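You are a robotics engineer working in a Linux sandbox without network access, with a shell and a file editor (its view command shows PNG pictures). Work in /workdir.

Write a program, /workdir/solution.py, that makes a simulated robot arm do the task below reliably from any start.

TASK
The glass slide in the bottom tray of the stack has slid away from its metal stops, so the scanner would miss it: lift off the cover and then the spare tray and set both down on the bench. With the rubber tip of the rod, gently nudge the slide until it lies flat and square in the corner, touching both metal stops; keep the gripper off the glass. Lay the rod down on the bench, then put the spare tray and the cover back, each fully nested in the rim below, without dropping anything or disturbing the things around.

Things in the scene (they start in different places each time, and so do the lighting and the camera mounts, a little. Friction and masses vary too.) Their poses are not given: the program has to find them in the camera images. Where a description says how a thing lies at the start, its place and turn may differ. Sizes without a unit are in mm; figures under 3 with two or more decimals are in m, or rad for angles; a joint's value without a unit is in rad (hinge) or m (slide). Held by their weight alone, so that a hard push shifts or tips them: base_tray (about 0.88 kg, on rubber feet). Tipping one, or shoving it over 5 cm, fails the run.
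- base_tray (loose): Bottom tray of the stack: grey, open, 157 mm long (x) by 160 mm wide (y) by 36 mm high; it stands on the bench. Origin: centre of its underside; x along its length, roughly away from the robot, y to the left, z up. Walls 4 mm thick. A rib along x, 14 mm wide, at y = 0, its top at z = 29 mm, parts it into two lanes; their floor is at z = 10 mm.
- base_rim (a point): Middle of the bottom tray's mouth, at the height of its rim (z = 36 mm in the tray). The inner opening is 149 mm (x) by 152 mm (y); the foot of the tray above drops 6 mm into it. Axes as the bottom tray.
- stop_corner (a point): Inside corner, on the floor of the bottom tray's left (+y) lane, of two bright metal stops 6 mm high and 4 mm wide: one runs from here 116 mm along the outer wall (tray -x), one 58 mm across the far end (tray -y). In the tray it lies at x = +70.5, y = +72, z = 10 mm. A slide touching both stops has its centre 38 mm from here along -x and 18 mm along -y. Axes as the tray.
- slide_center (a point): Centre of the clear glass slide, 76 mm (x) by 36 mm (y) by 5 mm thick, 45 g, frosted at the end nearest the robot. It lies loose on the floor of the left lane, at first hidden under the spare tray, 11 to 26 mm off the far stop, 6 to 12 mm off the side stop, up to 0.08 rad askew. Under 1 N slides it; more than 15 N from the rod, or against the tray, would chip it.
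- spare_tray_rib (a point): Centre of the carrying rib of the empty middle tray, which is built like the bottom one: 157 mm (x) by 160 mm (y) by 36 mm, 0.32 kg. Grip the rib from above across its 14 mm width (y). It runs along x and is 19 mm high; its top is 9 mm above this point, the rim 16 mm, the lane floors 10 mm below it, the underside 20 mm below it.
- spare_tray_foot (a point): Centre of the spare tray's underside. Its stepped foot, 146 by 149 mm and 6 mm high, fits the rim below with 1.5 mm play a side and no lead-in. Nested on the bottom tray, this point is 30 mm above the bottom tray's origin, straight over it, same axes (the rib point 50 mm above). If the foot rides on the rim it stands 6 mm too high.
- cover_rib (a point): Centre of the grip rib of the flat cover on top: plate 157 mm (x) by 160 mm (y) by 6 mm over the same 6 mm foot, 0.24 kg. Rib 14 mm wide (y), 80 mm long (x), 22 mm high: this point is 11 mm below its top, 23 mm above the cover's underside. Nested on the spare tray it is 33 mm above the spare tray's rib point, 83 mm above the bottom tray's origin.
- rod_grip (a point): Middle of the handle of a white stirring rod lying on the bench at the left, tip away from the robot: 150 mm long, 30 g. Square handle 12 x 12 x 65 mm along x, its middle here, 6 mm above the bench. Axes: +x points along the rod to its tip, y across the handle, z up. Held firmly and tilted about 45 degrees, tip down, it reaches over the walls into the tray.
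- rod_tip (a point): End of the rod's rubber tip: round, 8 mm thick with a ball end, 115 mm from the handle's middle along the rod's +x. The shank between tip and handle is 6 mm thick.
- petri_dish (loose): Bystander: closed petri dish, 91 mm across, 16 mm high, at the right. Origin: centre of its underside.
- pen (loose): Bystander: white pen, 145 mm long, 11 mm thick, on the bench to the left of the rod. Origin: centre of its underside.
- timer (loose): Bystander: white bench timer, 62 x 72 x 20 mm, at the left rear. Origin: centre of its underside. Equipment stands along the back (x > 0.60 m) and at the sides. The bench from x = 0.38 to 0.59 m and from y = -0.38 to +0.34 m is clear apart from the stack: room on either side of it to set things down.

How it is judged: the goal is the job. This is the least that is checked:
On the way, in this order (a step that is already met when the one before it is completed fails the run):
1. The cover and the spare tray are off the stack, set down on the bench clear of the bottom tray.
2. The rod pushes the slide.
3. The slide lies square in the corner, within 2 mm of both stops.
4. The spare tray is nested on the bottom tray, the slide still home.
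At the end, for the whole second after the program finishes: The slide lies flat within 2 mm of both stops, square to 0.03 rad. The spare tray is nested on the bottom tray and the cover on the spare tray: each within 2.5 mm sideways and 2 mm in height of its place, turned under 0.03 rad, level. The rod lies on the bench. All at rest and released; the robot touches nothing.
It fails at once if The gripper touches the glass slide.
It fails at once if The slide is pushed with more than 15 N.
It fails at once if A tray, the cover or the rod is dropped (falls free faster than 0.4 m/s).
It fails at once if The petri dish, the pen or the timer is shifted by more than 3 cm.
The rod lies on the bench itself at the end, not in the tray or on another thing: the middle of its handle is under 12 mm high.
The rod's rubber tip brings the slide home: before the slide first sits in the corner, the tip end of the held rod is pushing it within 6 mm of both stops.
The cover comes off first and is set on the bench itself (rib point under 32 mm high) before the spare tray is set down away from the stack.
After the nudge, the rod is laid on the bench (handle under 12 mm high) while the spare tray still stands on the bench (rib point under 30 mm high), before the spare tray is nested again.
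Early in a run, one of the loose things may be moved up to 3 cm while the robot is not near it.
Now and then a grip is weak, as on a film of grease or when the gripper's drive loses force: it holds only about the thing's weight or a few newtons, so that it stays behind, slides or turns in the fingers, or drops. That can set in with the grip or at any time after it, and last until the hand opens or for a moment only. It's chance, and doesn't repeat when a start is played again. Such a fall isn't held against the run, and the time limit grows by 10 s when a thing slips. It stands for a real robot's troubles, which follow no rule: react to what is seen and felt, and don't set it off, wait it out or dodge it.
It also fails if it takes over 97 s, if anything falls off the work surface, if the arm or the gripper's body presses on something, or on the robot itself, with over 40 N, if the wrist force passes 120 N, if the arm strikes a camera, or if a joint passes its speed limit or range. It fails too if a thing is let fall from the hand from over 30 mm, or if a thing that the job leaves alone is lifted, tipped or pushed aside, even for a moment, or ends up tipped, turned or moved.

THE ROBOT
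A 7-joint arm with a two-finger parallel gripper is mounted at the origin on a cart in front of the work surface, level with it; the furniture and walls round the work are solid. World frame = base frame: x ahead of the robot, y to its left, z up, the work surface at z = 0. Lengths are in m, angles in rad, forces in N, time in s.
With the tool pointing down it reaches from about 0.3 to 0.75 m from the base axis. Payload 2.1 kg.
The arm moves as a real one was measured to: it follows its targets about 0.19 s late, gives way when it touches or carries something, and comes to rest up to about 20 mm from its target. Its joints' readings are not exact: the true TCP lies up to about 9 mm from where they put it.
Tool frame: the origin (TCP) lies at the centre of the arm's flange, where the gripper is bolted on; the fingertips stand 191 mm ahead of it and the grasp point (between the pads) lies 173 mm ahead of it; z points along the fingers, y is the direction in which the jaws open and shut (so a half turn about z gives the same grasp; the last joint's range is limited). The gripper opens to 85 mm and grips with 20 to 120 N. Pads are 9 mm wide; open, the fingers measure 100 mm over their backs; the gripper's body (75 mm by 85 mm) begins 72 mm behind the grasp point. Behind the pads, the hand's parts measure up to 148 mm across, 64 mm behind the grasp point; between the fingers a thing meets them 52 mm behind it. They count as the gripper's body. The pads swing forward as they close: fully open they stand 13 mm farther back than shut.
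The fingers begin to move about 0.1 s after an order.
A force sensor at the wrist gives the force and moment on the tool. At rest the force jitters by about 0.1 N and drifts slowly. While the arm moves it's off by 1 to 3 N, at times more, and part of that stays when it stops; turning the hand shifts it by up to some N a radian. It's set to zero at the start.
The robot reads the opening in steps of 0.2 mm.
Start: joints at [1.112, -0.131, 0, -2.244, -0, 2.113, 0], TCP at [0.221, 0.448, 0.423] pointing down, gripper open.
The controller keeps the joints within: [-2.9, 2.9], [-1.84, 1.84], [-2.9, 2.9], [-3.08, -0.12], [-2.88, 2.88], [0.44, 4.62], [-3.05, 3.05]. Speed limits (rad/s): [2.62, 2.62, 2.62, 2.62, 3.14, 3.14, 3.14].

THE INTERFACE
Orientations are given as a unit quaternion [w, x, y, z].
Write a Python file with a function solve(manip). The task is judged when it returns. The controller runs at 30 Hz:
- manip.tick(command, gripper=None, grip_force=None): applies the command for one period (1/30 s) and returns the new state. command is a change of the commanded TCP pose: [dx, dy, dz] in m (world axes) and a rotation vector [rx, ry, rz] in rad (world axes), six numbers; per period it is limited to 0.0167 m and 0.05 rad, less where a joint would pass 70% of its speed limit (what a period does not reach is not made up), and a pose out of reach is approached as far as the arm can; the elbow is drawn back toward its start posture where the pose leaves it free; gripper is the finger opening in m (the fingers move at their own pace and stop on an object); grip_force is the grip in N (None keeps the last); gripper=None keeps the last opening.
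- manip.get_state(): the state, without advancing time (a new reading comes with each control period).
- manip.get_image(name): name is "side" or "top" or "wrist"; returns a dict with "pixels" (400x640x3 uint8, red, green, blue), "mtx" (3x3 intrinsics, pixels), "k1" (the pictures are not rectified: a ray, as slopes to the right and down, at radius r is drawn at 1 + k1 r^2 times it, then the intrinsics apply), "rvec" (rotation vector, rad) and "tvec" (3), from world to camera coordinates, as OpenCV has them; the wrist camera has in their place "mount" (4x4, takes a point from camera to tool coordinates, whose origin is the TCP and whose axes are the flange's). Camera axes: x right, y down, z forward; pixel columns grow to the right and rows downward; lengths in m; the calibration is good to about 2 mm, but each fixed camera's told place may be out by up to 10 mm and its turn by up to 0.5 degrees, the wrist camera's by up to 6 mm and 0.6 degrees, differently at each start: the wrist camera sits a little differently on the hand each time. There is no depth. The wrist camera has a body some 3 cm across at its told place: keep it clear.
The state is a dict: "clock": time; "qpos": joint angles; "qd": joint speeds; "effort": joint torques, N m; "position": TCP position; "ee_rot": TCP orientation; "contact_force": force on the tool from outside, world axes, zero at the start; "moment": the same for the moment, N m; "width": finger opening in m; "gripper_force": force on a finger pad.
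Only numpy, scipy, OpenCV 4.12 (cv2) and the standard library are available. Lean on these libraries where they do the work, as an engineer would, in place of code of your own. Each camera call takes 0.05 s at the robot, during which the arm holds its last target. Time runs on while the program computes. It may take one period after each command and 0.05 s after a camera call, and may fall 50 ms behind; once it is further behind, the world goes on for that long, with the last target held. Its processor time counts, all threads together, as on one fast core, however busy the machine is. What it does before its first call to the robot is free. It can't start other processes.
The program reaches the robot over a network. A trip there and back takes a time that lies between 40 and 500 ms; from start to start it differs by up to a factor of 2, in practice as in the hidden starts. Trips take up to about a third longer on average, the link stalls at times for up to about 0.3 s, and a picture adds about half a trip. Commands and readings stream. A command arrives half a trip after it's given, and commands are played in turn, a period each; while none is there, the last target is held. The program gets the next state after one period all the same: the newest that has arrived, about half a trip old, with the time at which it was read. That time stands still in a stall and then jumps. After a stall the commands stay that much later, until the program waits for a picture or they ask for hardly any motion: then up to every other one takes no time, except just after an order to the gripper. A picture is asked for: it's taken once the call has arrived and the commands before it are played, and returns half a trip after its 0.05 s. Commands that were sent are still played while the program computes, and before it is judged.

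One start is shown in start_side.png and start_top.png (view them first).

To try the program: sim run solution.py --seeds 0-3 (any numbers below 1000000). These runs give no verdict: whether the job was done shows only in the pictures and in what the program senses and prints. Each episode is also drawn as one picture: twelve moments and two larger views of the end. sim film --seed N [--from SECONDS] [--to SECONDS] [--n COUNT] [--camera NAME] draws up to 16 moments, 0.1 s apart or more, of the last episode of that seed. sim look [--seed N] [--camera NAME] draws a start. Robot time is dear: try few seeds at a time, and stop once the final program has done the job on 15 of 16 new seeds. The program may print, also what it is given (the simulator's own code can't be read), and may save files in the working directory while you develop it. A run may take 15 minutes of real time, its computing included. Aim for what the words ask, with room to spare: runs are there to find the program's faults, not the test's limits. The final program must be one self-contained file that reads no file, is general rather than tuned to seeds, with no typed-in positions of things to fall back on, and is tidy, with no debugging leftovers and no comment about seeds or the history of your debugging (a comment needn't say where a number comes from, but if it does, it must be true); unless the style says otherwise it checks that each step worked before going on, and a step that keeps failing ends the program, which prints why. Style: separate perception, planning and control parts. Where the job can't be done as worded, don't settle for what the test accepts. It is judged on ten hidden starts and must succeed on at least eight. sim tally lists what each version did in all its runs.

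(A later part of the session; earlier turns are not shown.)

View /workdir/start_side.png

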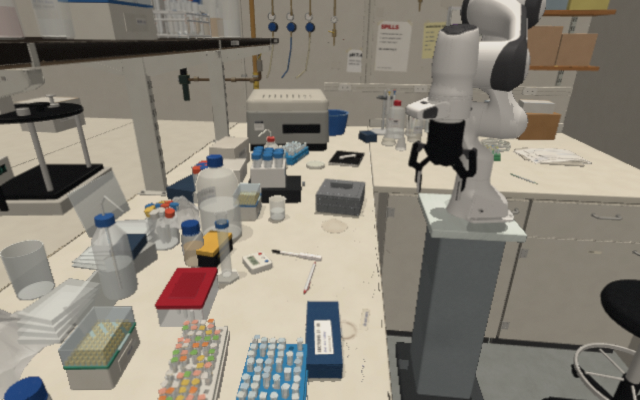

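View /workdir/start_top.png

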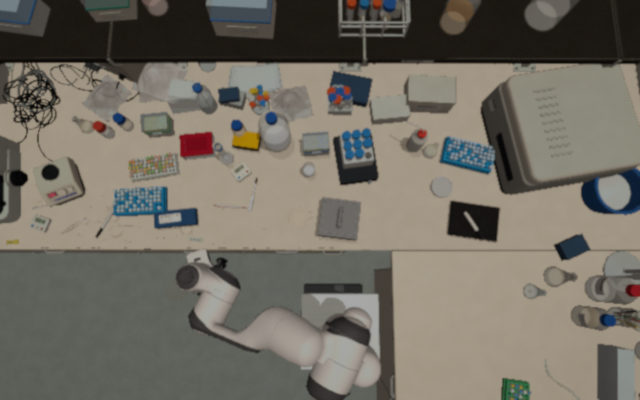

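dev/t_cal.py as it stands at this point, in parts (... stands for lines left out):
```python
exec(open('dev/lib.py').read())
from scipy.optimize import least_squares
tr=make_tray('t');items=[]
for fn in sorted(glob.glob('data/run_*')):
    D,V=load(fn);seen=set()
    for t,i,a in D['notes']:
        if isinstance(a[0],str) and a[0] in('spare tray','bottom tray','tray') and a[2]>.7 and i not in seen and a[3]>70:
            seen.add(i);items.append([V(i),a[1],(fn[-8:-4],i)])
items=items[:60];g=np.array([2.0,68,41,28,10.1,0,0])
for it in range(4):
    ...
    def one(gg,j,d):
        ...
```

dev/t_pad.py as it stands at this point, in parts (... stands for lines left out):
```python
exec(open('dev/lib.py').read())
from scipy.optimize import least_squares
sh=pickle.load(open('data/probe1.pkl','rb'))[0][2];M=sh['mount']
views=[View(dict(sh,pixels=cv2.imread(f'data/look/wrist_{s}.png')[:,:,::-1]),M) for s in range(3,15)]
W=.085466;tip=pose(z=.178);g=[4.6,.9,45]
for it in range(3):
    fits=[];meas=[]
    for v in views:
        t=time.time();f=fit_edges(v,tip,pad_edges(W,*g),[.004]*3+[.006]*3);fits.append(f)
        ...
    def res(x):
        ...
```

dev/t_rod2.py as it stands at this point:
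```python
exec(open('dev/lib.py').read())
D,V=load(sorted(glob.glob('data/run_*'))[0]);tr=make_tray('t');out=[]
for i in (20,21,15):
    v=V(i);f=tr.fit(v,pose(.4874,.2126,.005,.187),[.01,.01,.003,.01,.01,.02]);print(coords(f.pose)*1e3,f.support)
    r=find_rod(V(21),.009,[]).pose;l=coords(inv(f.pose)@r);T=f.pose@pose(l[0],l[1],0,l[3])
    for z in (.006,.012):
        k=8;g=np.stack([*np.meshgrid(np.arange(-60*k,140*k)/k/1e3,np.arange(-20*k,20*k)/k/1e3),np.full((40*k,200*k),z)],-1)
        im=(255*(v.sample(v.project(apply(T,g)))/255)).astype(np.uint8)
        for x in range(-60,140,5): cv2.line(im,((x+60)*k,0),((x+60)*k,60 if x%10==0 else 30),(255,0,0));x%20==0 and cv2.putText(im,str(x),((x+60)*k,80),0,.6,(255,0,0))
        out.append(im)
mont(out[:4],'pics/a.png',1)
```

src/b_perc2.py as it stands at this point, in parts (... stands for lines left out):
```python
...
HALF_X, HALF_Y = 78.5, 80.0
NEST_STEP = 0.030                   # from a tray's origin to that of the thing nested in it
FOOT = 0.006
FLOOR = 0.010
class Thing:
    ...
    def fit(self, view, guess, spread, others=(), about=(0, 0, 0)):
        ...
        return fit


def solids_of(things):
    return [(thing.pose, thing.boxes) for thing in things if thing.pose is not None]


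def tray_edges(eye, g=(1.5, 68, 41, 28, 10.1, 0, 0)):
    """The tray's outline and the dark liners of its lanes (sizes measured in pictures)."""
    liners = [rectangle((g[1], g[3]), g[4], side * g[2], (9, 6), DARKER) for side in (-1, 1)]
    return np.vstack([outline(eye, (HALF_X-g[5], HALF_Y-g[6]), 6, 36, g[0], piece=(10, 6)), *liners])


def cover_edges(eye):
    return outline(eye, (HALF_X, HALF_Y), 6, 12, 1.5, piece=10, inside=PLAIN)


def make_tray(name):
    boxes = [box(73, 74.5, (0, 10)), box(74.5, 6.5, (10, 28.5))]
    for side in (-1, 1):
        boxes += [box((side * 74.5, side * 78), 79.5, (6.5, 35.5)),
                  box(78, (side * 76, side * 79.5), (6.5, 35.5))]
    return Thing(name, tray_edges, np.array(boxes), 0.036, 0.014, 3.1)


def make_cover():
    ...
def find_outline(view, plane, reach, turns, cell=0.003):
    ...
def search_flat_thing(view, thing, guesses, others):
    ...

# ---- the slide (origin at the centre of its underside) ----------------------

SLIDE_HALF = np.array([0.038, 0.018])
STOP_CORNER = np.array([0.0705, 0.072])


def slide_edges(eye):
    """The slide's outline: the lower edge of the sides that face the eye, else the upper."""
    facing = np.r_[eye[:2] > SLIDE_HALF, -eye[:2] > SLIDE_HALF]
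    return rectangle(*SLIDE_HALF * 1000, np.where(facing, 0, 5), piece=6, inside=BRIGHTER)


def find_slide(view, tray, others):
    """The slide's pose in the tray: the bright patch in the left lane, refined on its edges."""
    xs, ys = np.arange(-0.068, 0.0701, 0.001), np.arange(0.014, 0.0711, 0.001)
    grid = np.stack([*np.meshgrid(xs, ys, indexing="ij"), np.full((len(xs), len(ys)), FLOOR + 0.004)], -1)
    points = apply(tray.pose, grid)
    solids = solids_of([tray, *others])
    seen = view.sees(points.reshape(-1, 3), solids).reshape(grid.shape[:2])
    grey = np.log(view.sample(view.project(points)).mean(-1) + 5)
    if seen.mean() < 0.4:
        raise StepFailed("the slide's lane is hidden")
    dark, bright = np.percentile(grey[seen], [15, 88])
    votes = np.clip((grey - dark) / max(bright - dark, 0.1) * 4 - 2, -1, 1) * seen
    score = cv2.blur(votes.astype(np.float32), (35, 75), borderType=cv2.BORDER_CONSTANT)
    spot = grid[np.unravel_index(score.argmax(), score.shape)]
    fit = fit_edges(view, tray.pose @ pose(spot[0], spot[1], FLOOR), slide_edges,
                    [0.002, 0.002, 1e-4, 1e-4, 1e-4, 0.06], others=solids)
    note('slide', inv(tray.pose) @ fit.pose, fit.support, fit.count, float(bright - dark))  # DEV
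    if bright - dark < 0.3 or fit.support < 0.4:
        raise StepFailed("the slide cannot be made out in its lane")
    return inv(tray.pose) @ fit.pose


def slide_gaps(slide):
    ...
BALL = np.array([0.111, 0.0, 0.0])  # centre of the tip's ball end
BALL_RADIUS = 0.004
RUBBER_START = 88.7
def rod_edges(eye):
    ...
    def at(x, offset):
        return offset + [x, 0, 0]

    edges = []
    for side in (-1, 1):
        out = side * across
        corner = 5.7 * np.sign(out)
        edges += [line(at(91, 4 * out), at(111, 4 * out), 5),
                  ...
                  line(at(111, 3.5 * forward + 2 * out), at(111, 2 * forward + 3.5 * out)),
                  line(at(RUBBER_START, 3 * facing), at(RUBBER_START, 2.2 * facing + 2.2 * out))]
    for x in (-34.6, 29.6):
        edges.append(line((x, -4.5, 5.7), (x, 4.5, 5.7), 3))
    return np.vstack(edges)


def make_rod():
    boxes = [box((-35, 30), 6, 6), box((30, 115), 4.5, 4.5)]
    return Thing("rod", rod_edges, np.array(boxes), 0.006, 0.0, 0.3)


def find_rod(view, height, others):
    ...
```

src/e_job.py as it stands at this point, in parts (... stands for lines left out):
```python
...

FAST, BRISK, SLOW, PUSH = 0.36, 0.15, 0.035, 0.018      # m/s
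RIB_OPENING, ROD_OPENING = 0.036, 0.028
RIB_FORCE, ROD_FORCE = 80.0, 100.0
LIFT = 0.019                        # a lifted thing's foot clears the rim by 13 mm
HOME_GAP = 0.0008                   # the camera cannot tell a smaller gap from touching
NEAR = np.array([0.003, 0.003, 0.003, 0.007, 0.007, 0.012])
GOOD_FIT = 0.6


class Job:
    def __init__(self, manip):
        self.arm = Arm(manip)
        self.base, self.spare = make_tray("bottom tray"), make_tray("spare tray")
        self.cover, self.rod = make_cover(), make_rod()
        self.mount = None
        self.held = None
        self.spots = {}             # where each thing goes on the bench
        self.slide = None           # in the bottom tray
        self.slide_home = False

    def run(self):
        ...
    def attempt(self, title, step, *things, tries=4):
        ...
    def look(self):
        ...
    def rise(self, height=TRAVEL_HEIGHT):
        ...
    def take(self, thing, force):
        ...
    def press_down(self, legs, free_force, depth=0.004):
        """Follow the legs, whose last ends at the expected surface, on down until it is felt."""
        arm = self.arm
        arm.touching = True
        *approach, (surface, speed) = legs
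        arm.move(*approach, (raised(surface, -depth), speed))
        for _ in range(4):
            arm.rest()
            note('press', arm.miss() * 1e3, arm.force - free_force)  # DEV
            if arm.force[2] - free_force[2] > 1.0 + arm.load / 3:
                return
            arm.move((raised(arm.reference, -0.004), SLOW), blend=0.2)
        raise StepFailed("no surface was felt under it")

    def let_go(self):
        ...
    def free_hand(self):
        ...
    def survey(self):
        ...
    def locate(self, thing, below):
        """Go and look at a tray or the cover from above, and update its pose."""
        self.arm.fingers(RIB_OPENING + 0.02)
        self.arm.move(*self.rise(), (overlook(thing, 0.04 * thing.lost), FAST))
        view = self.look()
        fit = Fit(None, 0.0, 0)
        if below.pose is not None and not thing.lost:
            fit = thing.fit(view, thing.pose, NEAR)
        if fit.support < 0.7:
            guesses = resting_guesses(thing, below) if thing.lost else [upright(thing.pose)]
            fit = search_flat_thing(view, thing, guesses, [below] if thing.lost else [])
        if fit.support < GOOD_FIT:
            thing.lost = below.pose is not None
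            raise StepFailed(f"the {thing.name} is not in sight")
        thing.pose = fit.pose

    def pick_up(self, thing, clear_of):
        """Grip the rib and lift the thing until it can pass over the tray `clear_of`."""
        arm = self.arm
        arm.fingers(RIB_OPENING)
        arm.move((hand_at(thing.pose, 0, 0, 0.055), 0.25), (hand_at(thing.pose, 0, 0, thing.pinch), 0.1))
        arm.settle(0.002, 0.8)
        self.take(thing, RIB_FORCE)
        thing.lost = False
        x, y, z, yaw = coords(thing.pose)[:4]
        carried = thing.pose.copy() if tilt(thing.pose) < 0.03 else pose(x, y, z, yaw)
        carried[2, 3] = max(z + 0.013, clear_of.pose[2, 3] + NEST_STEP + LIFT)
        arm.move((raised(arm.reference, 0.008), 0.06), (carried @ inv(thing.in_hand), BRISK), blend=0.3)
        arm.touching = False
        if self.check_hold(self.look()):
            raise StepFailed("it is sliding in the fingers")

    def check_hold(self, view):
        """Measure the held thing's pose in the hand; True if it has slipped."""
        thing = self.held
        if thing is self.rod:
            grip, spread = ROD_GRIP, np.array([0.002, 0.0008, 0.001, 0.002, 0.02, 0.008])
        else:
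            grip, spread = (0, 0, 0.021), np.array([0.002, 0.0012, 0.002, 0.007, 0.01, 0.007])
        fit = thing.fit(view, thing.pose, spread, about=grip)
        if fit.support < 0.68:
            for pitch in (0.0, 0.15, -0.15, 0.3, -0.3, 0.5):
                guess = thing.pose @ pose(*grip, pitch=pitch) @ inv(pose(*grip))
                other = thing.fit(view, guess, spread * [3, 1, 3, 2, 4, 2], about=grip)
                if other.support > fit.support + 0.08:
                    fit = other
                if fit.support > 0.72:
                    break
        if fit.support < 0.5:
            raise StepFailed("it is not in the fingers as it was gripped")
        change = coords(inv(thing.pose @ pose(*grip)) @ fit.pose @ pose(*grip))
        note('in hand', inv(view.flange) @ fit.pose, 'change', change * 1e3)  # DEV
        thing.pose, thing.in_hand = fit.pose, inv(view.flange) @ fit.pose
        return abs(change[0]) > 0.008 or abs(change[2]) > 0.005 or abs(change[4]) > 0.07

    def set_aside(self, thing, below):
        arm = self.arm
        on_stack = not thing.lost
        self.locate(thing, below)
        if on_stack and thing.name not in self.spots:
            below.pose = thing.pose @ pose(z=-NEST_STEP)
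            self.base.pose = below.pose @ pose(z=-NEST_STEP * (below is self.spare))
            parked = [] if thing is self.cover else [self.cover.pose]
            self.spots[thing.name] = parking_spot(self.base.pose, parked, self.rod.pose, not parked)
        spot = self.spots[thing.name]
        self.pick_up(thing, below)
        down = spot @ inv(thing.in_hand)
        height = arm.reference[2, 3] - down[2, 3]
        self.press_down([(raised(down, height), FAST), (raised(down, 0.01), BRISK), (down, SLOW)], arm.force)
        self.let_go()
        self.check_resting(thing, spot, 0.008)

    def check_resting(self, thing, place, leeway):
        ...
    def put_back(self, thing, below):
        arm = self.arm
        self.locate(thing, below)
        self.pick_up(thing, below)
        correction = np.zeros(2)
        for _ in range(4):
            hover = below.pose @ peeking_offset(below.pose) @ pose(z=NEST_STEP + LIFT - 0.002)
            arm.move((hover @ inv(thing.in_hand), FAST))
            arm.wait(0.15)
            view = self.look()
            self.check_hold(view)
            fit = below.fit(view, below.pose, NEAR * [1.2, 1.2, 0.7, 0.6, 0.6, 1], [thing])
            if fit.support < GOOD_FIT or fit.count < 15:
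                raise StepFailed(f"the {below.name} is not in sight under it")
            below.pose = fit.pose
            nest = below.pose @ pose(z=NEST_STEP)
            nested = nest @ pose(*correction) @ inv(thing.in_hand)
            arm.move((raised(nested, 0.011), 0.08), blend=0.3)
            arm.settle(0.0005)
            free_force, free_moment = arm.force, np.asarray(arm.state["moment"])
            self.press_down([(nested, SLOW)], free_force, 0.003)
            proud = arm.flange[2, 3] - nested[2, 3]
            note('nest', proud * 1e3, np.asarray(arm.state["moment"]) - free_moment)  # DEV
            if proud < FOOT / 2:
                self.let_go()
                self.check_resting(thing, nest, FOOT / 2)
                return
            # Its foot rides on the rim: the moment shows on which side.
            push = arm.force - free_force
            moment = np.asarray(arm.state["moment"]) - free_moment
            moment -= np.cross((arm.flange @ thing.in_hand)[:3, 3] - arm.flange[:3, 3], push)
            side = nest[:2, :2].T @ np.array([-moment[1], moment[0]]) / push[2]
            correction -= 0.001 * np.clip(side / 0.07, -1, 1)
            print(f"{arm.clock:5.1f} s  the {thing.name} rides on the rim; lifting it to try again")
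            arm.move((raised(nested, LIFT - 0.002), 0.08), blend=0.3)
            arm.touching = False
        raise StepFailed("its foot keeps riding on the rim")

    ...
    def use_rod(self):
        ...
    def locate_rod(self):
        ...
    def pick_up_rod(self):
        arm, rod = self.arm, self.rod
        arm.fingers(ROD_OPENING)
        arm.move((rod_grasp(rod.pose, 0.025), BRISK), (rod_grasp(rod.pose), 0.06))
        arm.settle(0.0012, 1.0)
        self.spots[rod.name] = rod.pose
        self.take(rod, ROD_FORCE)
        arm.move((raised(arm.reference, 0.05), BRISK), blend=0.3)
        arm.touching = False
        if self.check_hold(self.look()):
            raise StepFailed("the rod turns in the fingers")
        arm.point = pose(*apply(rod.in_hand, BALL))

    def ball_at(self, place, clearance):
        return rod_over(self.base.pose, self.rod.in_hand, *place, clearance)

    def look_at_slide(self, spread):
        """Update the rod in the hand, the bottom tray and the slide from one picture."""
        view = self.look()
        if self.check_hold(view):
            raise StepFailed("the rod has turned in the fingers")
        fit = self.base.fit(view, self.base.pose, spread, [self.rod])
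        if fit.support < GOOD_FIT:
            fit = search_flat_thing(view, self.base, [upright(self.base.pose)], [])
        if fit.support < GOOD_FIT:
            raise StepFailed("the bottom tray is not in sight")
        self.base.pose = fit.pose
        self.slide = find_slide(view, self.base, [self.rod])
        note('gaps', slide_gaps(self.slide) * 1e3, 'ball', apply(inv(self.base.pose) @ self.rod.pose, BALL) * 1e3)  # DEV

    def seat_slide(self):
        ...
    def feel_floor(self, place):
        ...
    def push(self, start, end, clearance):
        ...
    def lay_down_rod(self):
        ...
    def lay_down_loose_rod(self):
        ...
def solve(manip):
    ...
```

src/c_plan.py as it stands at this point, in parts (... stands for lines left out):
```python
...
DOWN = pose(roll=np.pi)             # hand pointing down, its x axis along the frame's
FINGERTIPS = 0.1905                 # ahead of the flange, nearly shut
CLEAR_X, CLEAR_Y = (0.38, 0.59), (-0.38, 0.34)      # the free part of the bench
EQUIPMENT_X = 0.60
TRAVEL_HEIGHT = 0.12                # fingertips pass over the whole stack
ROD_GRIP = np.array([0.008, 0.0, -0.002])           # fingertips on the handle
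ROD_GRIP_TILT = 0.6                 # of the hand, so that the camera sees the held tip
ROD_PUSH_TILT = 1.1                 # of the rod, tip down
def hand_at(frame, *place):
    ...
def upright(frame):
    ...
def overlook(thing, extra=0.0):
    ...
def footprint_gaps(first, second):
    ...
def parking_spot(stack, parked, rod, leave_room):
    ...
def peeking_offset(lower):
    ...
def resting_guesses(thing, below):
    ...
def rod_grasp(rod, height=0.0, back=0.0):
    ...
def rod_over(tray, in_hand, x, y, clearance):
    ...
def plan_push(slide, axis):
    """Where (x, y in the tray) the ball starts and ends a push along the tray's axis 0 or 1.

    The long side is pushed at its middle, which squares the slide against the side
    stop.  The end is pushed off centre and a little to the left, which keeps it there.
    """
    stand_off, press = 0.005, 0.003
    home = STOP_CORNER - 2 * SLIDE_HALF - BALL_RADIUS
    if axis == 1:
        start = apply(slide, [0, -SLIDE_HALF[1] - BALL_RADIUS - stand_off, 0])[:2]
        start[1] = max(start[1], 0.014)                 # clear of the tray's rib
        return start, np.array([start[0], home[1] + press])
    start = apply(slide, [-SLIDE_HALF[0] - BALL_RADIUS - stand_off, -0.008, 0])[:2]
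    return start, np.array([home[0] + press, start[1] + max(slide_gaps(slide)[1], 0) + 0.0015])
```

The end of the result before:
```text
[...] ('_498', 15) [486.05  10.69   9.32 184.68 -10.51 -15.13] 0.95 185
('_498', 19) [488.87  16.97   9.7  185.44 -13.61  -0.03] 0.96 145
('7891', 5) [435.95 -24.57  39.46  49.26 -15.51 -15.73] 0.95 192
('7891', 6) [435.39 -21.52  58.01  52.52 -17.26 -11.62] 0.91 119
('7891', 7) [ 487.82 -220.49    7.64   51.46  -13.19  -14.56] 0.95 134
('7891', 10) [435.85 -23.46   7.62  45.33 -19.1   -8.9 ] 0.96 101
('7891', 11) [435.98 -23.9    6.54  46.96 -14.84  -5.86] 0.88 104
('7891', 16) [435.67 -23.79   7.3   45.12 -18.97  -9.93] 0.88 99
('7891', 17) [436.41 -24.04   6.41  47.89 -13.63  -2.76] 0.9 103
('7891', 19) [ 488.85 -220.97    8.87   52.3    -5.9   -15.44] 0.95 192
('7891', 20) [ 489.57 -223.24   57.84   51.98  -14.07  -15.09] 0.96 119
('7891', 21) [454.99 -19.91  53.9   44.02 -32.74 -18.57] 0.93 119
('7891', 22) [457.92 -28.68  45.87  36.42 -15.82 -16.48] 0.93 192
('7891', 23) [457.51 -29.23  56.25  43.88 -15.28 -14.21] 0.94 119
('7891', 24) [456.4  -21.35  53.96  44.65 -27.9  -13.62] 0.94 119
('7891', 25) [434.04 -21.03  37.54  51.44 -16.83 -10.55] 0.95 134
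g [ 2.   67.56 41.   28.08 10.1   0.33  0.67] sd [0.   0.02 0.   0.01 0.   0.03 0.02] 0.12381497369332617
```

```bash
cd /workdir; cat > dev/t_cal.py <<'E'
exec(open('dev/lib.py').read())
np.set_printoptions(precision=3)
tr=make_tray('t');items=[]
for si,fn in enumerate(sorted(glob.glob('data/run_*'))[:2]):
    D,V=load(fn)
    L=[[(15,17,19,21),pose(.486,.011,.006,.185)],[(15,16,19,20,21),pose(.487,.212,.005,.185)],[(9,10),pose(.486,.011,.036,.185)],[(8,),pose(.486,.011,.036,.185)]] if si==0 else \
      [[(8,10,11,12,13,16,17,19,7),pose(.436,-.023,.006,.048)],[(7,19),pose(.489,-.221,.006,.05)],[(5,4,25,26,27),pose(.436,-.023,.036,.05)]]
    for I,p in L:
        for i in I:
            v=V(i);f=tr.fit(v,p,[.004,.004,.004,.012,.012,.01])
            if f.support>.75 and f.count>50: items.append([v,f.pose,(si,i)])
print(len(items))
for free in ([0,1,2,3,4],[0,1,2,3,4,7,8],[0,1,2,3,4,5,7,8,9,10]):
  g=np.array([1.5,68.5,41.5,28.5,10.1,0,0,0,0,0,0]);K0=items[0][0].matrix.copy();k0=items[0][0].k1
  def setk(v,g): v.matrix=K0*[[1+g[7]/100],[1+g[7]/100],[1]];v.matrix[:2,2]=K0[:2,2]+g[9:11];v.k1=k0+g[8]/100
  for it in range(5):
    M=[]
    for x in items:
        v=x[0];setk(v,g);f=fit_edges(v,x[1],lambda e:tray_edges(e,g),[.002,.002,.003,.02,.02,.01],tr.boxes);x[1]=f.pose
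        eye=apply(inv(f.pose),v.eye);m=tray_edges(eye,g);P=apply(f.pose,m[:,:6].reshape(-1,2,3));ok=v.sees(P.reshape(-1,3),[(f.pose,tr.boxes)]).reshape(-1,2).all(1)
        ends=v.project(P);n,o,w=edge_candidates(v,ends,m[:,6],3);k=(w*np.exp(-o**2/2)).argmax(1);r=np.arange(len(o))
        M.append((eye,n,ends.mean(1)+n*o[r,k][:,None],w[r,k]*ok/np.sqrt(1+(o[r,k]/.4)**2)*(abs(o[r,k])<1.5),len(m)))
    def one(gg,j,d):
        eye,n,q,w,N=M[j];m=tray_edges(eye,gg);setk(items[j][0],gg);return ((items[j][0].project(apply(items[j][1]@displaced(np.eye(4),d),m[:,:6].reshape(-1,2,3))).mean(1)-q)*n).sum(1)*w
    H=0;B=0;rr=[]
    for j in range(len(items)):
        r=one(g,j,np.zeros(6));Jd=np.array([(one(g,j,e*1e-5)-r)/1e-5 for e in np.eye(6)]).T;Jg=np.array([(one(g+e*.001,j,np.zeros(6))-r)/.001 for e in np.eye(11)[free]]).T
        Pj=np.eye(len(r))-Jd@np.linalg.pinv(Jd);H=H+Jg.T@Pj@Jg;B=B+Jg.T@Pj@r;rr+=list(abs(r[r!=0]))
    g[free]-=np.linalg.solve(H,B)
  print('g',g,'sd',np.sqrt(np.diag(np.linalg.inv(H)))*.2,np.median(rr))
  for x in items: print('   ',x[2],(coords(x[1])*1e3).round(1)) if len(free)==5 else None
  for x in items: setk(x[0],g*0)
E
python3 dev/t_cal.py
```

```text
22
g [ 3.921 67.741 41.104 28.159  9.741  0.     0.     0.     0.     0.     0.   ] sd [0.118 0.018 0.016 0.011 0.051] 0.07935483840108615
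    (0, 15) [486.3  10.6   8.7 184.7 -16.   -7.1]
    (0, 17) [483.6  12.6   7.1 186.1 -10.7  -6.9]
    (0, 19) [489.1  16.6   9.3 184.9 -11.2   0.3]
    (0, 15) [482.8 205.4   7.  184.2 -12.6 -18.2]
    (0, 16) [479.9 206.4   5.9 191.8  -3.2  -6.2]
    (0, 20) [491.2 217.   10.5 183.1 -12.6   1.8]
    (0, 21) [486.8 218.1  10.  186.4 -11.7  -3.2]
    (0, 9) [486.    9.6  38.6 184.  -20.7  -5.7]
    (0, 10) [484.3  13.2  37.7 186.5 -15.2 -10.9]
    (1, 10) [436.  -23.6   8.3  46.1 -17.1 -14.7]
    (1, 11) [436.2 -24.    7.1  48.6 -11.9  -9.2]
    (1, 12) [436.3 -22.9   7.5  45.4 -15.7   0.4]
    (1, 16) [435.8 -23.9   7.9  46.  -16.1 -15.4]
    (1, 17) [436.3 -24.2   7.1  46.2 -17.1  -7.2]
    (1, 19) [430.8 -26.7   5.6  51.9  -5.3 -15.6]
    (1, 7) [430.1 -26.2   5.1  53.1  -5.   -4.9]
    (1, 7) [ 488.1 -220.6    7.6   51.6  -11.5  -16.6]
    (1, 19) [ 489.  -221.1    8.1   52.9  -15.6  -12.6]
    (1, 5) [436.2 -24.7  38.7  49.7 -20.2 -13. ]
    (1, 25) [434.3 -21.1  37.5  51.7 -15.2 -13.1]
    (1, 26) [439.2 -17.2  46.4  47.8 -19.8 -37.7]
    (1, 27) [440.2 -20.1  40.5  54.4 -23.8 -19.6]
g [ 3.799 67.777 41.144 28.187  9.813  0.     0.    -0.768 -0.111  0.     0.   ] sd [0.124 0.02  0.017 0.012 0.064 0.178 0.083] 0.08264280082067979
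g [ 2.907 68.009 41.251 28.262  9.994 -0.277  0.    -0.334 -0.081 -0.619  1.103] sd [0.193 0.046 0.026 0.019 0.07  0.046 0.185 0.084 0.191 0.26 ] 0.07788645037814874
```

```bash
cd /workdir; cat > dev/t_cal2.py <<'E'
exec(open('dev/lib.py').read())
tr=make_tray('t');F=sorted(glob.glob('data/run_*'));out=[]
for fn,L in((F[0],[(15,pose(.486,.011,.006,.185)),(19,pose(.489,.016,.006,.185)),(12,pose(.486,.009,.06,.188))]),(F[1],[(5,pose(.436,-.024,.036,.05)),(19,pose(.489,-.221,.006,.05)),(20,pose(.49,-.223,.056,.05)),(12,pose(.436,-.023,.006,.048))])):
  D,V=load(fn)
  for i,p in L:
    v=V(i);g=(1.5,68.4,41.5,28.43,10.1,0,0)
    lin=np.vstack([rectangle((g[1], g[3]), g[4], side * g[2], (9, 6), DARKER) for side in (-1, 1)])
    f=fit_edges(v,p,lin,[.003,.003,.003,.012,.012,.01],tr.boxes);eye=apply(inv(f.pose),v.eye)
    m=outline(eye,(78.5,80),6,36,1.5);P=apply(f.pose,m[:,:6].reshape(-1,2,3));ok=v.sees(P.reshape(-1,3),[]).reshape(-1,2).all(1)
    n,o,w=edge_candidates(v,v.project(P),m[:,6],4);mid=m[:,:3]+m[:,3:6];side=np.where(abs(mid[:,0])/78.5>abs(mid[:,1])/80,np.where(mid[:,0]>0,0,2),np.where(mid[:,1]>0,1,3))
    print(i,coords(f.pose)*1e3,'eye',eye*1e3,'outline px',[np.median(o[ok&(side==s),0]).round(2) for s in range(4)])
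E
python3 dev/t_cal2.py 2>/dev/null
```

```text
15 [486.82  10.33   5.7  184.54 -11.1   -5.22] eye [-45.01  32.76 291.84] outline px [np.float64(0.39), np.float64(0.98), np.float64(1.0), np.float64(0.38)]
19 [489.51  15.96   6.52 184.78  -6.57   1.5 ] eye [-30.95  99.53 297.39] outline px [np.float64(0.41), np.float64(0.11), np.float64(0.91), np.float64(0.3)]
12 [486.13   9.28  59.83 187.22 -10.5  -12.31] eye [-82.27  27.29 187.05] outline px [np.float64(nan), np.float64(0.71), np.float64(2.54), np.float64(0.45)]
5 [436.63 -24.88  35.57  49.47 -13.94  -9.72] eye [-36.65  21.68 307.83] outline px [np.float64(0.39), np.float64(0.77), np.float64(1.06), np.float64(-3.57)]
19 [ 489.54 -221.3     4.94   52.22   -6.72   -9.79] eye [-38.75  22.44 306.28] outline px [np.float64(0.4), np.float64(0.74), np.float64(1.08), np.float64(-3.65)]
20 [ 490.64 -223.55   55.88   51.74  -11.74  -15.19] eye [-80.02  23.73 183.96] outline px [np.float64(nan), np.float64(0.56), np.float64(1.43), np.float64(-0.16)]
12 [436.9  -22.55   5.5   47.88  -7.95  -1.68] eye [-45.69 -54.4  214.61] outline px [np.float64(-0.07), np.float64(0.02), np.float64(1.13), np.float64(nan)]
```

```bash
cd /workdir; python3 - <<'E'
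exec(open('dev/lib.py').read())
F=sorted(glob.glob('data/run_*'));D0,V0=load(F[0]);D1,V1=load(F[1])
ims=pickle.load(open('data/probe1.pkl','rb'))[0]
g=lambda im,x,y:(255*(np.array(im)[y:y+60,x:x+80]/255)**.55).astype(np.uint8)
mont([g(V0(7).rgb,105,85),g(V0(7).rgb,350,85),g(V0(13).rgb,75,85),g(V0(10).rgb,70,85),g(V0(4).rgb,105,85),g(ims[3]['pixels'],50,150),g(V0(21).rgb,355,100),g(V0(10).rgb,40,50),g(V1(28).rgb,110,85)],'pics/a.png',3,8)
E
```

View /workdir/pics/a.png

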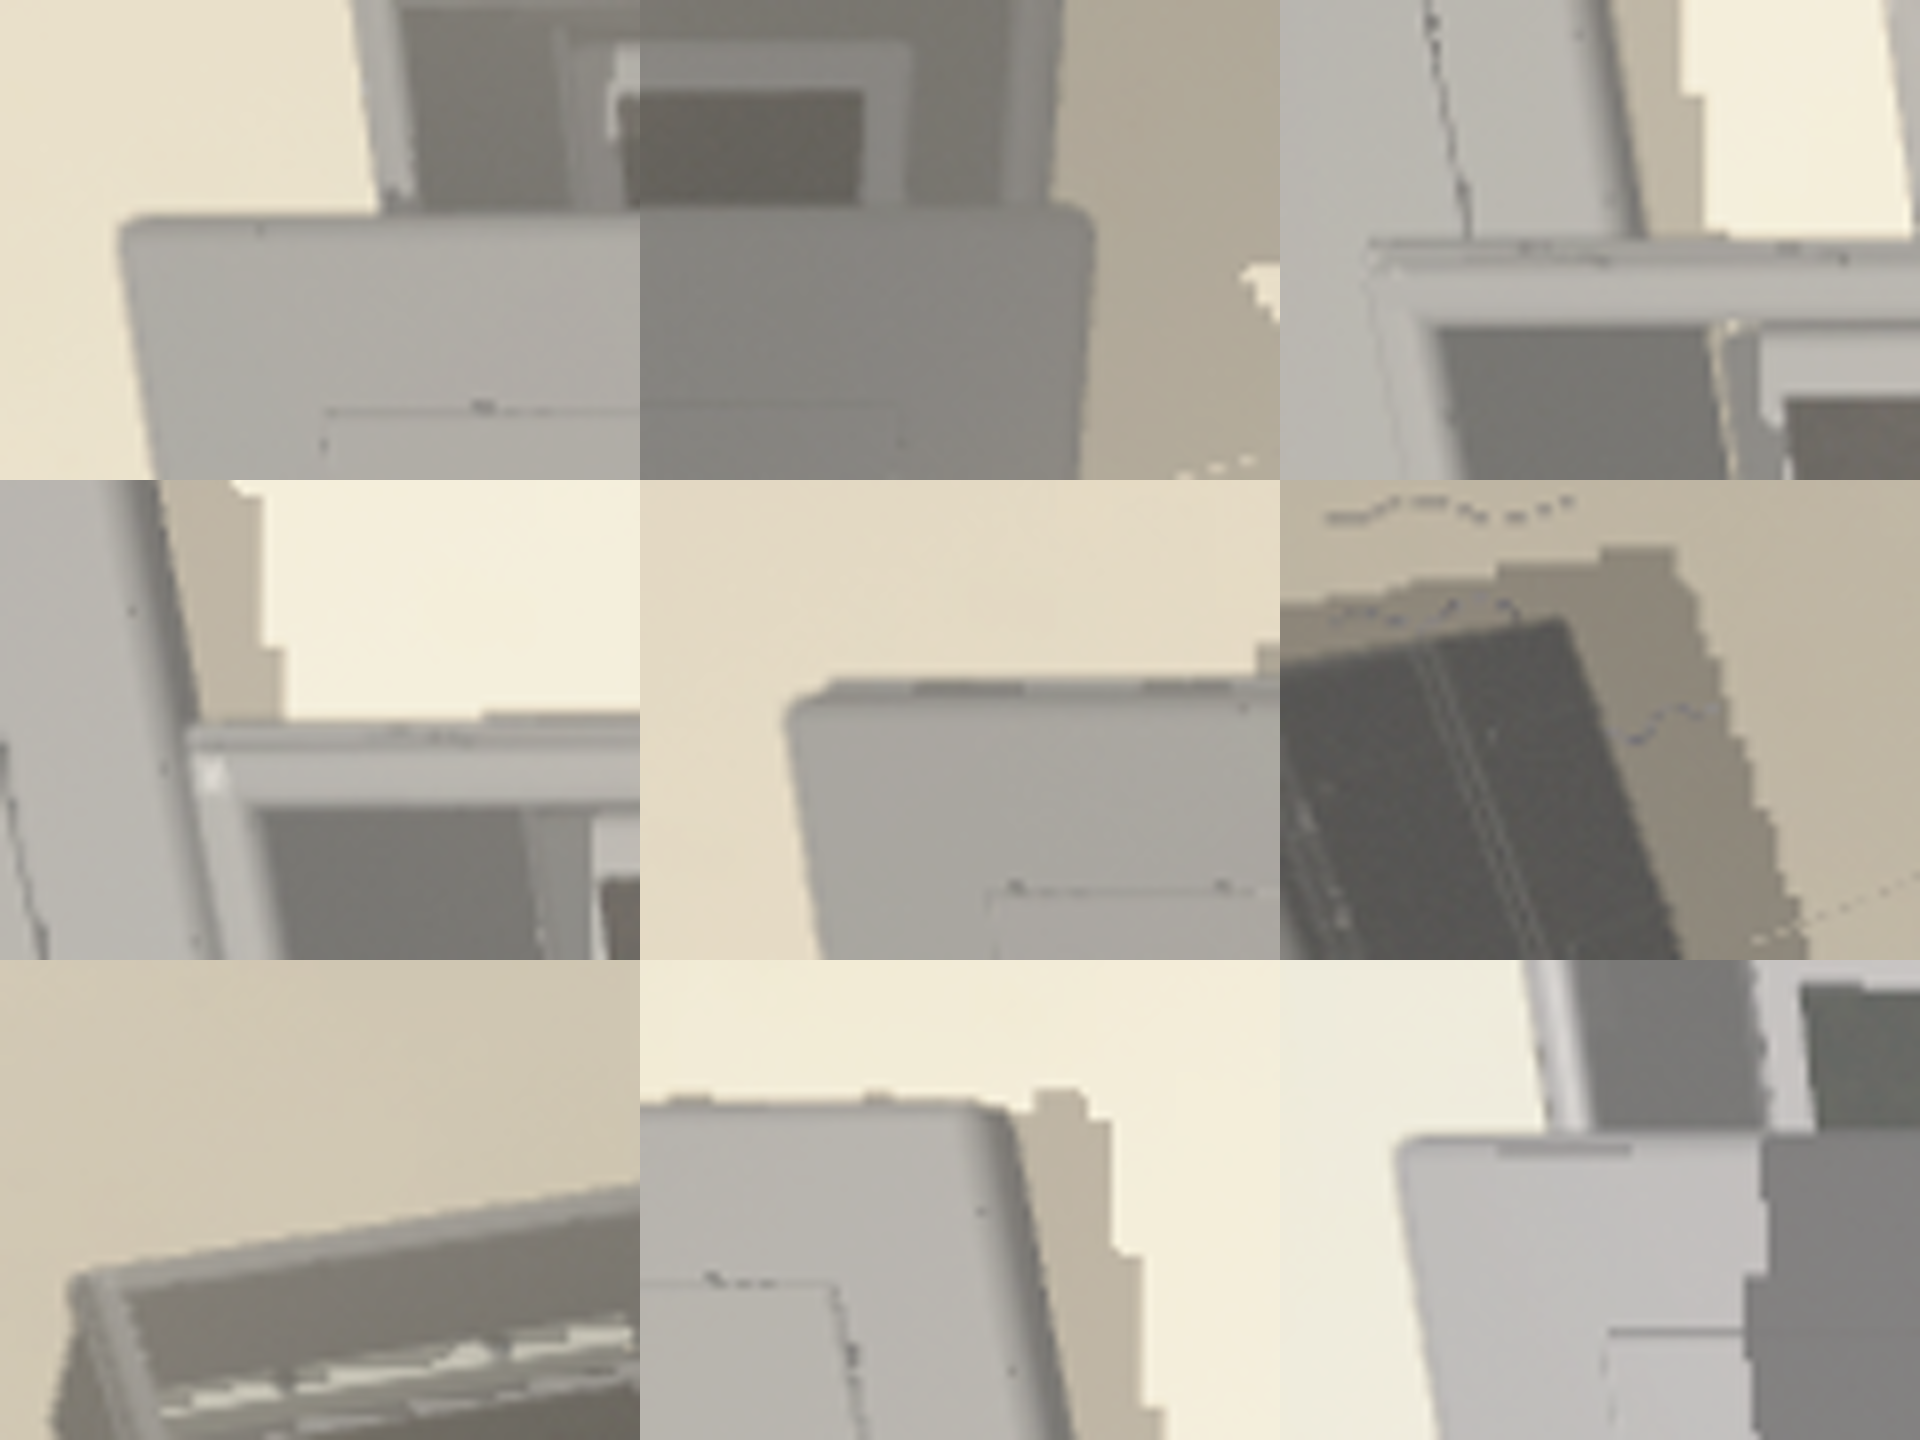

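```bash
cd /workdir; python3 - <<'E'
s=open('src/b_perc2.py').read()
a=s.index("def tray_edges");b=s.index("def make_tray")
s=s[:a]+'''def tray_edges(eye):
    """The outline, lip included, and the lanes' dark liners; sizes are fitted to pictures."""
    liners = [rectangle((68.4, 28.4), 10, side * 41.5, (9, 6), DARKER) for side in (-1, 1)]
    return np.vstack([outline(eye, (79.25, 80.75), 6, 36.4, 3.9, piece=(10, 6)), *liners])


def cover_edges(eye):
    return outline(eye, (HALF_X, HALF_Y), 6, 12, 2.5, piece=10, inside=PLAIN)


'''+s[b:]
s=s.replace("return rectangle(*SLIDE_HALF * 1000, np.where","return rectangle(SLIDE_HALF * 1000, np.where")
open('src/b_perc2.py','w').write(s)
E
python3 - <<'E'
exec(open('dev/lib.py').read())
F=sorted(glob.glob('data/run_*'));D,V=load(F[1]);tr=make_tray('b');out=[]
for i in (10,11,12,16,17):
    v=V(i);f=tr.fit(v,pose(.436,-.023,.006,.048),[.003,.003,.003,.007,.007,.012]);print(i,coords(f.pose)*1e3,f.support)
    if i in(11,12,17):
      s=pose(.0127 if i==11 else .0325,.054,.01);P=f.pose@s
      top=rectangle((38,18),5,piece=5);bot=rectangle((38,18),0,piece=5)
      c=v.project(apply(P,[0,0,0])).astype(int)
      out.append(draw(v,[(P,top,(255,0,0)),(P,bot,(0,0,255))],12,(c[0]-70,c[0]+70,c[1]-28,c[1]+28)))
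mont(out,'pics/a.png',1)
E
```

View /workdir/pics/a.png

```text
10 [436.59 -22.74   5.51  47.77 -12.76 -11.08] 0.9537033499402326
11 [436.16 -23.22   4.98  48.21 -12.61  -7.86] 0.9019098608469616
12 [436.73 -22.56   5.71  47.62 -11.33  -2.08] 0.8631616984379663
16 [436.49 -23.07   5.13  47.62 -12.8  -11.67] 0.8809154091650087
17 [436.35 -23.38   4.77  48.57 -12.    -5.7 ] 0.9102818625470956
```

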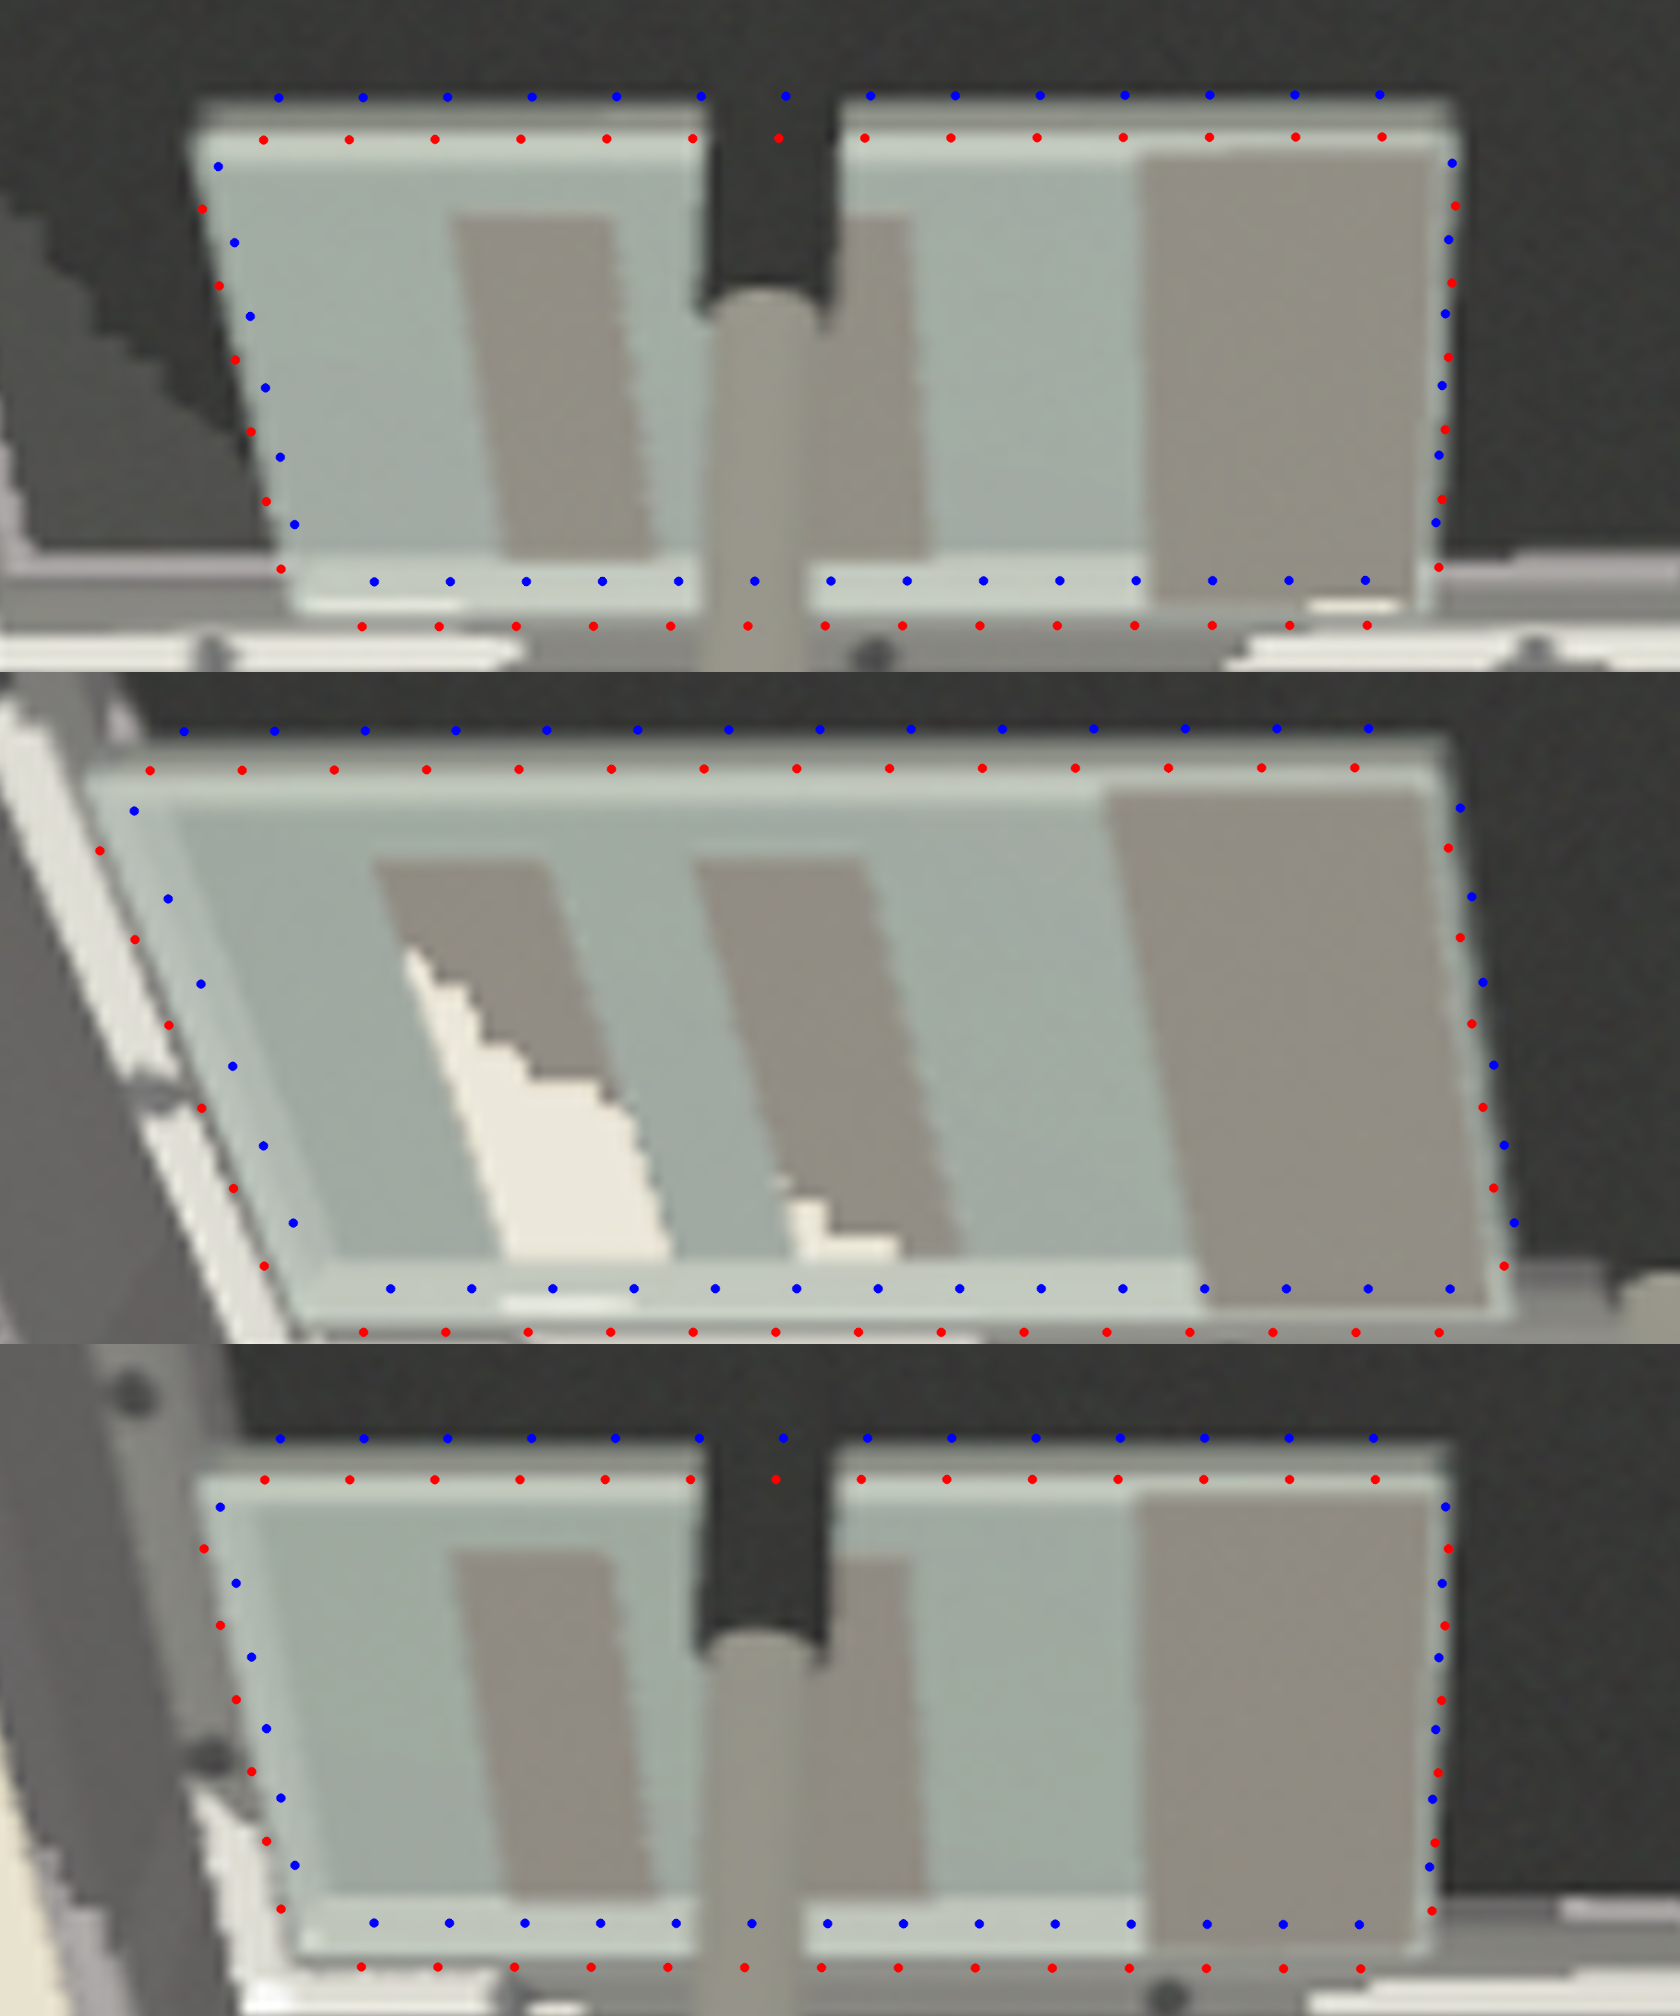

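```bash
cd /workdir; python3 - <<'E'
s=open('src/b_perc2.py').read()
a=s.index("def slide_edges");b=s.index("def find_slide")
s=s[:a]+'''def slide_edges(eye):
    """The two sides away from the stops, which stand out against the dark liner."""
    edges = outline(eye, 1000 * SLIDE_HALF, 0, 5, 1.7, piece=5, inside=BRIGHTER)
    edges = edges[(edges[:, 0] + edges[:, 3] < -0.073) | (edges[:, 1] + edges[:, 4] < -0.033)]
    if eye[1] < -0.05:              # the long side's face shows, dimmer than the top
        edges = np.vstack([edges, line((-36, -18, 4.1), (36, -18, 4.1), 5, BRIGHTER)])
    return edges


'''+s[b:]
s=s.replace("line(at(91, 4 * out), at(111, 4 * out), 5),","line(at(91, 4 * out), at(111, 4 * out), 5, DARKER if side > 0 else BRIGHTER),")
s=s.replace('''def make_rod():''','''def rubber_in_place(view, rod):
    """Whether the white shank gives way to the black tip where this pose of the rod has it."""
    spots = np.outer(RUBBER_START + np.array([-9, -6, -3, 7, 10, 13]), [0.001, 0, 0])
    grey = view.sample(view.project(apply(rod, spots))[None])[0].mean(-1)
    return grey[:3].min() > 1.5 * grey[3:].max()


def make_rod():''')
s=s.replace("boxes = [box((-35, 30), 6, 6), box((30, 115), 4.5, 4.5)]","boxes = [box((-34, 29), 5, 5), box((29, 88), 2, 2), box((88, 112), 2.8, 2.8)]")
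s=s.replace('''    solids = solids_of([tray, *others])
''','''    solids = solids_of([tray, *others])
''')
open('src/b_perc2.py','w').write(s)

s=open('src/e_job.py').read()
s=s.replace("GOOD_FIT = 0.6\n","GOOD_FIT = 0.62\n")
s=s.replace("if arm.force[2] - free_force[2] > 1.0 + arm.load / 3:","if (arm.force[2] - free_force[2]) / (1.5 + arm.load / 3) - arm.miss()[2] / 0.004 > 1:")
s=s.replace("if fit.support < 0.7:\n            guesses","if fit.support < 0.78:\n            guesses")
a=s.index("    def check_hold");b=s.index("    def set_aside")
s=s[:a]+'''    def check_hold(self, view):
        """Measure the held tray's or cover's pose in the hand; True if it has slipped."""
        thing, grip = self.held, pose(z=0.021)
        spread = np.array([0.002, 0.0015, 0.002, 0.006, 0.008, 0.007])
        fit = thing.fit(view, thing.pose, spread, about=grip[:3, 3])
        for pitch in (0.0, 0.15, -0.15, 0.3, -0.3):
            if fit.support > 0.78:
                break
            other = thing.fit(view, thing.pose @ grip @ pose(pitch=pitch) @ inv(grip),
                              spread * [3, 1, 3, 2, 6, 2], about=grip[:3, 3])
            if other.support > fit.support + 0.08:
                fit = other
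        if fit.support < 0.55:
            raise StepFailed("it is not in the fingers as it was gripped")
        change = coords(inv(thing.pose @ grip) @ fit.pose @ grip)
        note('in hand', inv(view.flange) @ fit.pose, 'change', change * 1e3)  # DEV
        thing.pose, thing.in_hand = fit.pose, inv(view.flange) @ fit.pose
        return abs(change[0]) > 0.008 or abs(change[2]) > 0.005 or abs(change[4]) > 0.07

'''+s[b:]
s=s.replace('''        on_stack = not thing.lost
        self.locate(thing, below)
        if on_stack and thing.name not in self.spots:
            below.pose = thing.pose @ pose(z=-NEST_STEP)
            self.base.pose = below.pose @ pose(z=-NEST_STEP * (below is self.spare))
''','''        self.locate(thing, below)
        if thing.name not in self.spots:    # it has not been off the stack yet
            below.pose = thing.pose @ pose(z=-NEST_STEP)
            self.base.pose = self.stack = below.pose @ pose(z=-NEST_STEP * (below is self.spare))
''')
s=s.replace("        self.slide = None  ","        self.stack = None           # the bottom tray's pose as found with the hand upright\n        self.slide = None  ")
s=s.replace('''        self.locate(thing, below)
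        self.pick_up(thing, below)
        correction''','''        self.locate(thing, below)
        self.pick_up(thing, below)
        x, y, _, yaw = coords(below.pose)[:4]
        _, _, z, _, pitch, roll = coords(self.stack)
        below.pose = pose(x, y, z + NEST_STEP * (below is self.spare), yaw, pitch, roll)
        correction''')
s=s.replace("NEAR * [1.2, 1.2, 0.7, 0.6, 0.6, 1]","NEAR * [1.3, 1.3, 0.7, 0.4, 0.3, 1]")
s=s.replace('''        if self.check_hold(self.look()):
            raise StepFailed("the rod turns in the fingers")
''','''        self.check_rod(self.look())
''').replace('''        if self.check_hold(view):
            raise StepFailed("the rod has turned in the fingers")
''','''        self.check_rod(view)
''').replace('''        if self.check_hold(self.look()):
            raise StepFailed("the rod has turned in the fingers")
''','''        self.check_rod(self.look())
''')
s=s.replace('''    def ball_at(''','''    def check_rod(self, view):
        """Measure the rod's pose in the hand, which must still be much as it was gripped."""
        rod = self.rod
        fit = rod.fit(view, rod.pose, [0.0015, 0.0008, 0.0008, 0.002, 0.015, 0.008], about=ROD_GRIP)
        note('in hand', inv(view.flange) @ fit.pose, 'change', coords(inv(rod.pose) @ fit.pose) * 1e3, rubber_in_place(view, fit.pose))  # DEV
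        if fit.support < 0.35 or not rubber_in_place(view, fit.pose):
            raise StepFailed("the rod has moved in the fingers")
        rod.pose, rod.in_hand = fit.pose, inv(view.flange) @ fit.pose

    def ball_at(''')
s=s.replace("self.base.fit(view, self.base.pose, spread, [self.rod])","self.base.fit(view, self.base.pose, spread, [self.rod])")
open('src/e_job.py','w').write(s)
s=open('src/c_plan.py').read()
s=s.replace("stand_off, press = 0.005, 0.003","stand_off, press = 0.005, 0.0042")
open('src/c_plan.py','w').write(s)
E
python3 - <<'E'
exec(open('dev/lib.py').read())
F=sorted(glob.glob('data/run_*'));D,V=load(F[1]);tr=make_tray('b');rod=make_rod();H=pose(.0069,-.0001,.1837,np.pi,-.598,np.pi)
for i in (9,10,11,12):
    v=V(i);f=rod.fit(v,v.flange@H,[0.0015, 0.0008, 0.0008, 0.002, 0.015, 0.008], about=ROD_GRIP);print(coords(inv(v.flange)@f.pose)*1e3,f.support,f.count,rubber_in_place(v,f.pose))
for i in (10,11,12,16,17):
    v=V(i);rod.pose=v.flange@H;tr.pose=tr.fit(v,pose(.436,-.023,.006,.048),[.003,.003,.003,.007,.007,.012],[rod]).pose;s=find_slide(v,tr,[rod]);print(i,coords(s)*1e3,slide_gaps(s)*1e3)
for i in (21,24,28,31):
    v=V(i);th=make_tray('s') if i<25 else make_cover();th.pose=th.fit(v,[a[1] for t,k,a in D['notes'] if k==i and a[0]in('spare tray','cover')][0],NEAR).pose
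    f=tr.fit(v,pose(.4365,-.0245,.006+.03*(i>25),.048,-.012,-.01),NEAR*[1.3,1.3,.7,.4,.3,1],[th]);print(i,coords(th.pose)*1e3,coords(f.pose)*1e3,f.support,f.count)
E
```

```text
[    6.85     0.19   183.67  3141.31  -607.3  -3141.41] 0.631267243253238 31 True
[    6.94    -0.17   183.67  3139.29  -596.07 -3140.33] 0.5353013987337826 31 True
[    6.94    -0.12   183.66  3140.21  -596.63 -3140.83] 0.5236838291910166 31 True
[    6.95    -0.14   183.68  3136.78  -596.53 -3138.9 ] 0.5536390743190727 31 True
10 [13.   45.44 10.   80.81 -0.    0.  ] [21.07 11.69]
11 [12.59 53.93 10.    0.57 -0.   -0.  ] [19.92  0.09]
12 [32.73 54.23 10.    0.59  0.   -0.  ] [-0.22 -0.21]
16 [33.51 53.86 10.    8.73 -0.    0.  ] [-0.85  0.47]
17 [32.21 54.03 10.    0.92  0.   -0.  ] [0.31 0.01]
21 [456.11 -20.2   52.16  44.09 -32.31 -20.07] [436.29 -21.92   5.91  51.56 -12.81  -9.97] 0.9544762655831894 38
24 [457.48 -21.64  52.18  44.81 -25.97 -15.43] [436.64 -21.98   6.1   50.45 -12.83 -10.02] 0.9600817492886653 38
28 [456.4  -21.05  82.49  50.48 -15.15  -9.53] [435.43 -22.88  36.09  50.29 -12.76 -10.06] 0.9512271634770729 38
31 [456.32 -19.87  82.02  50.63 -10.62 -10.67] [435.8  -24.57  36.66  48.18 -12.75  -9.99] 0.9333189276583433 38
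```

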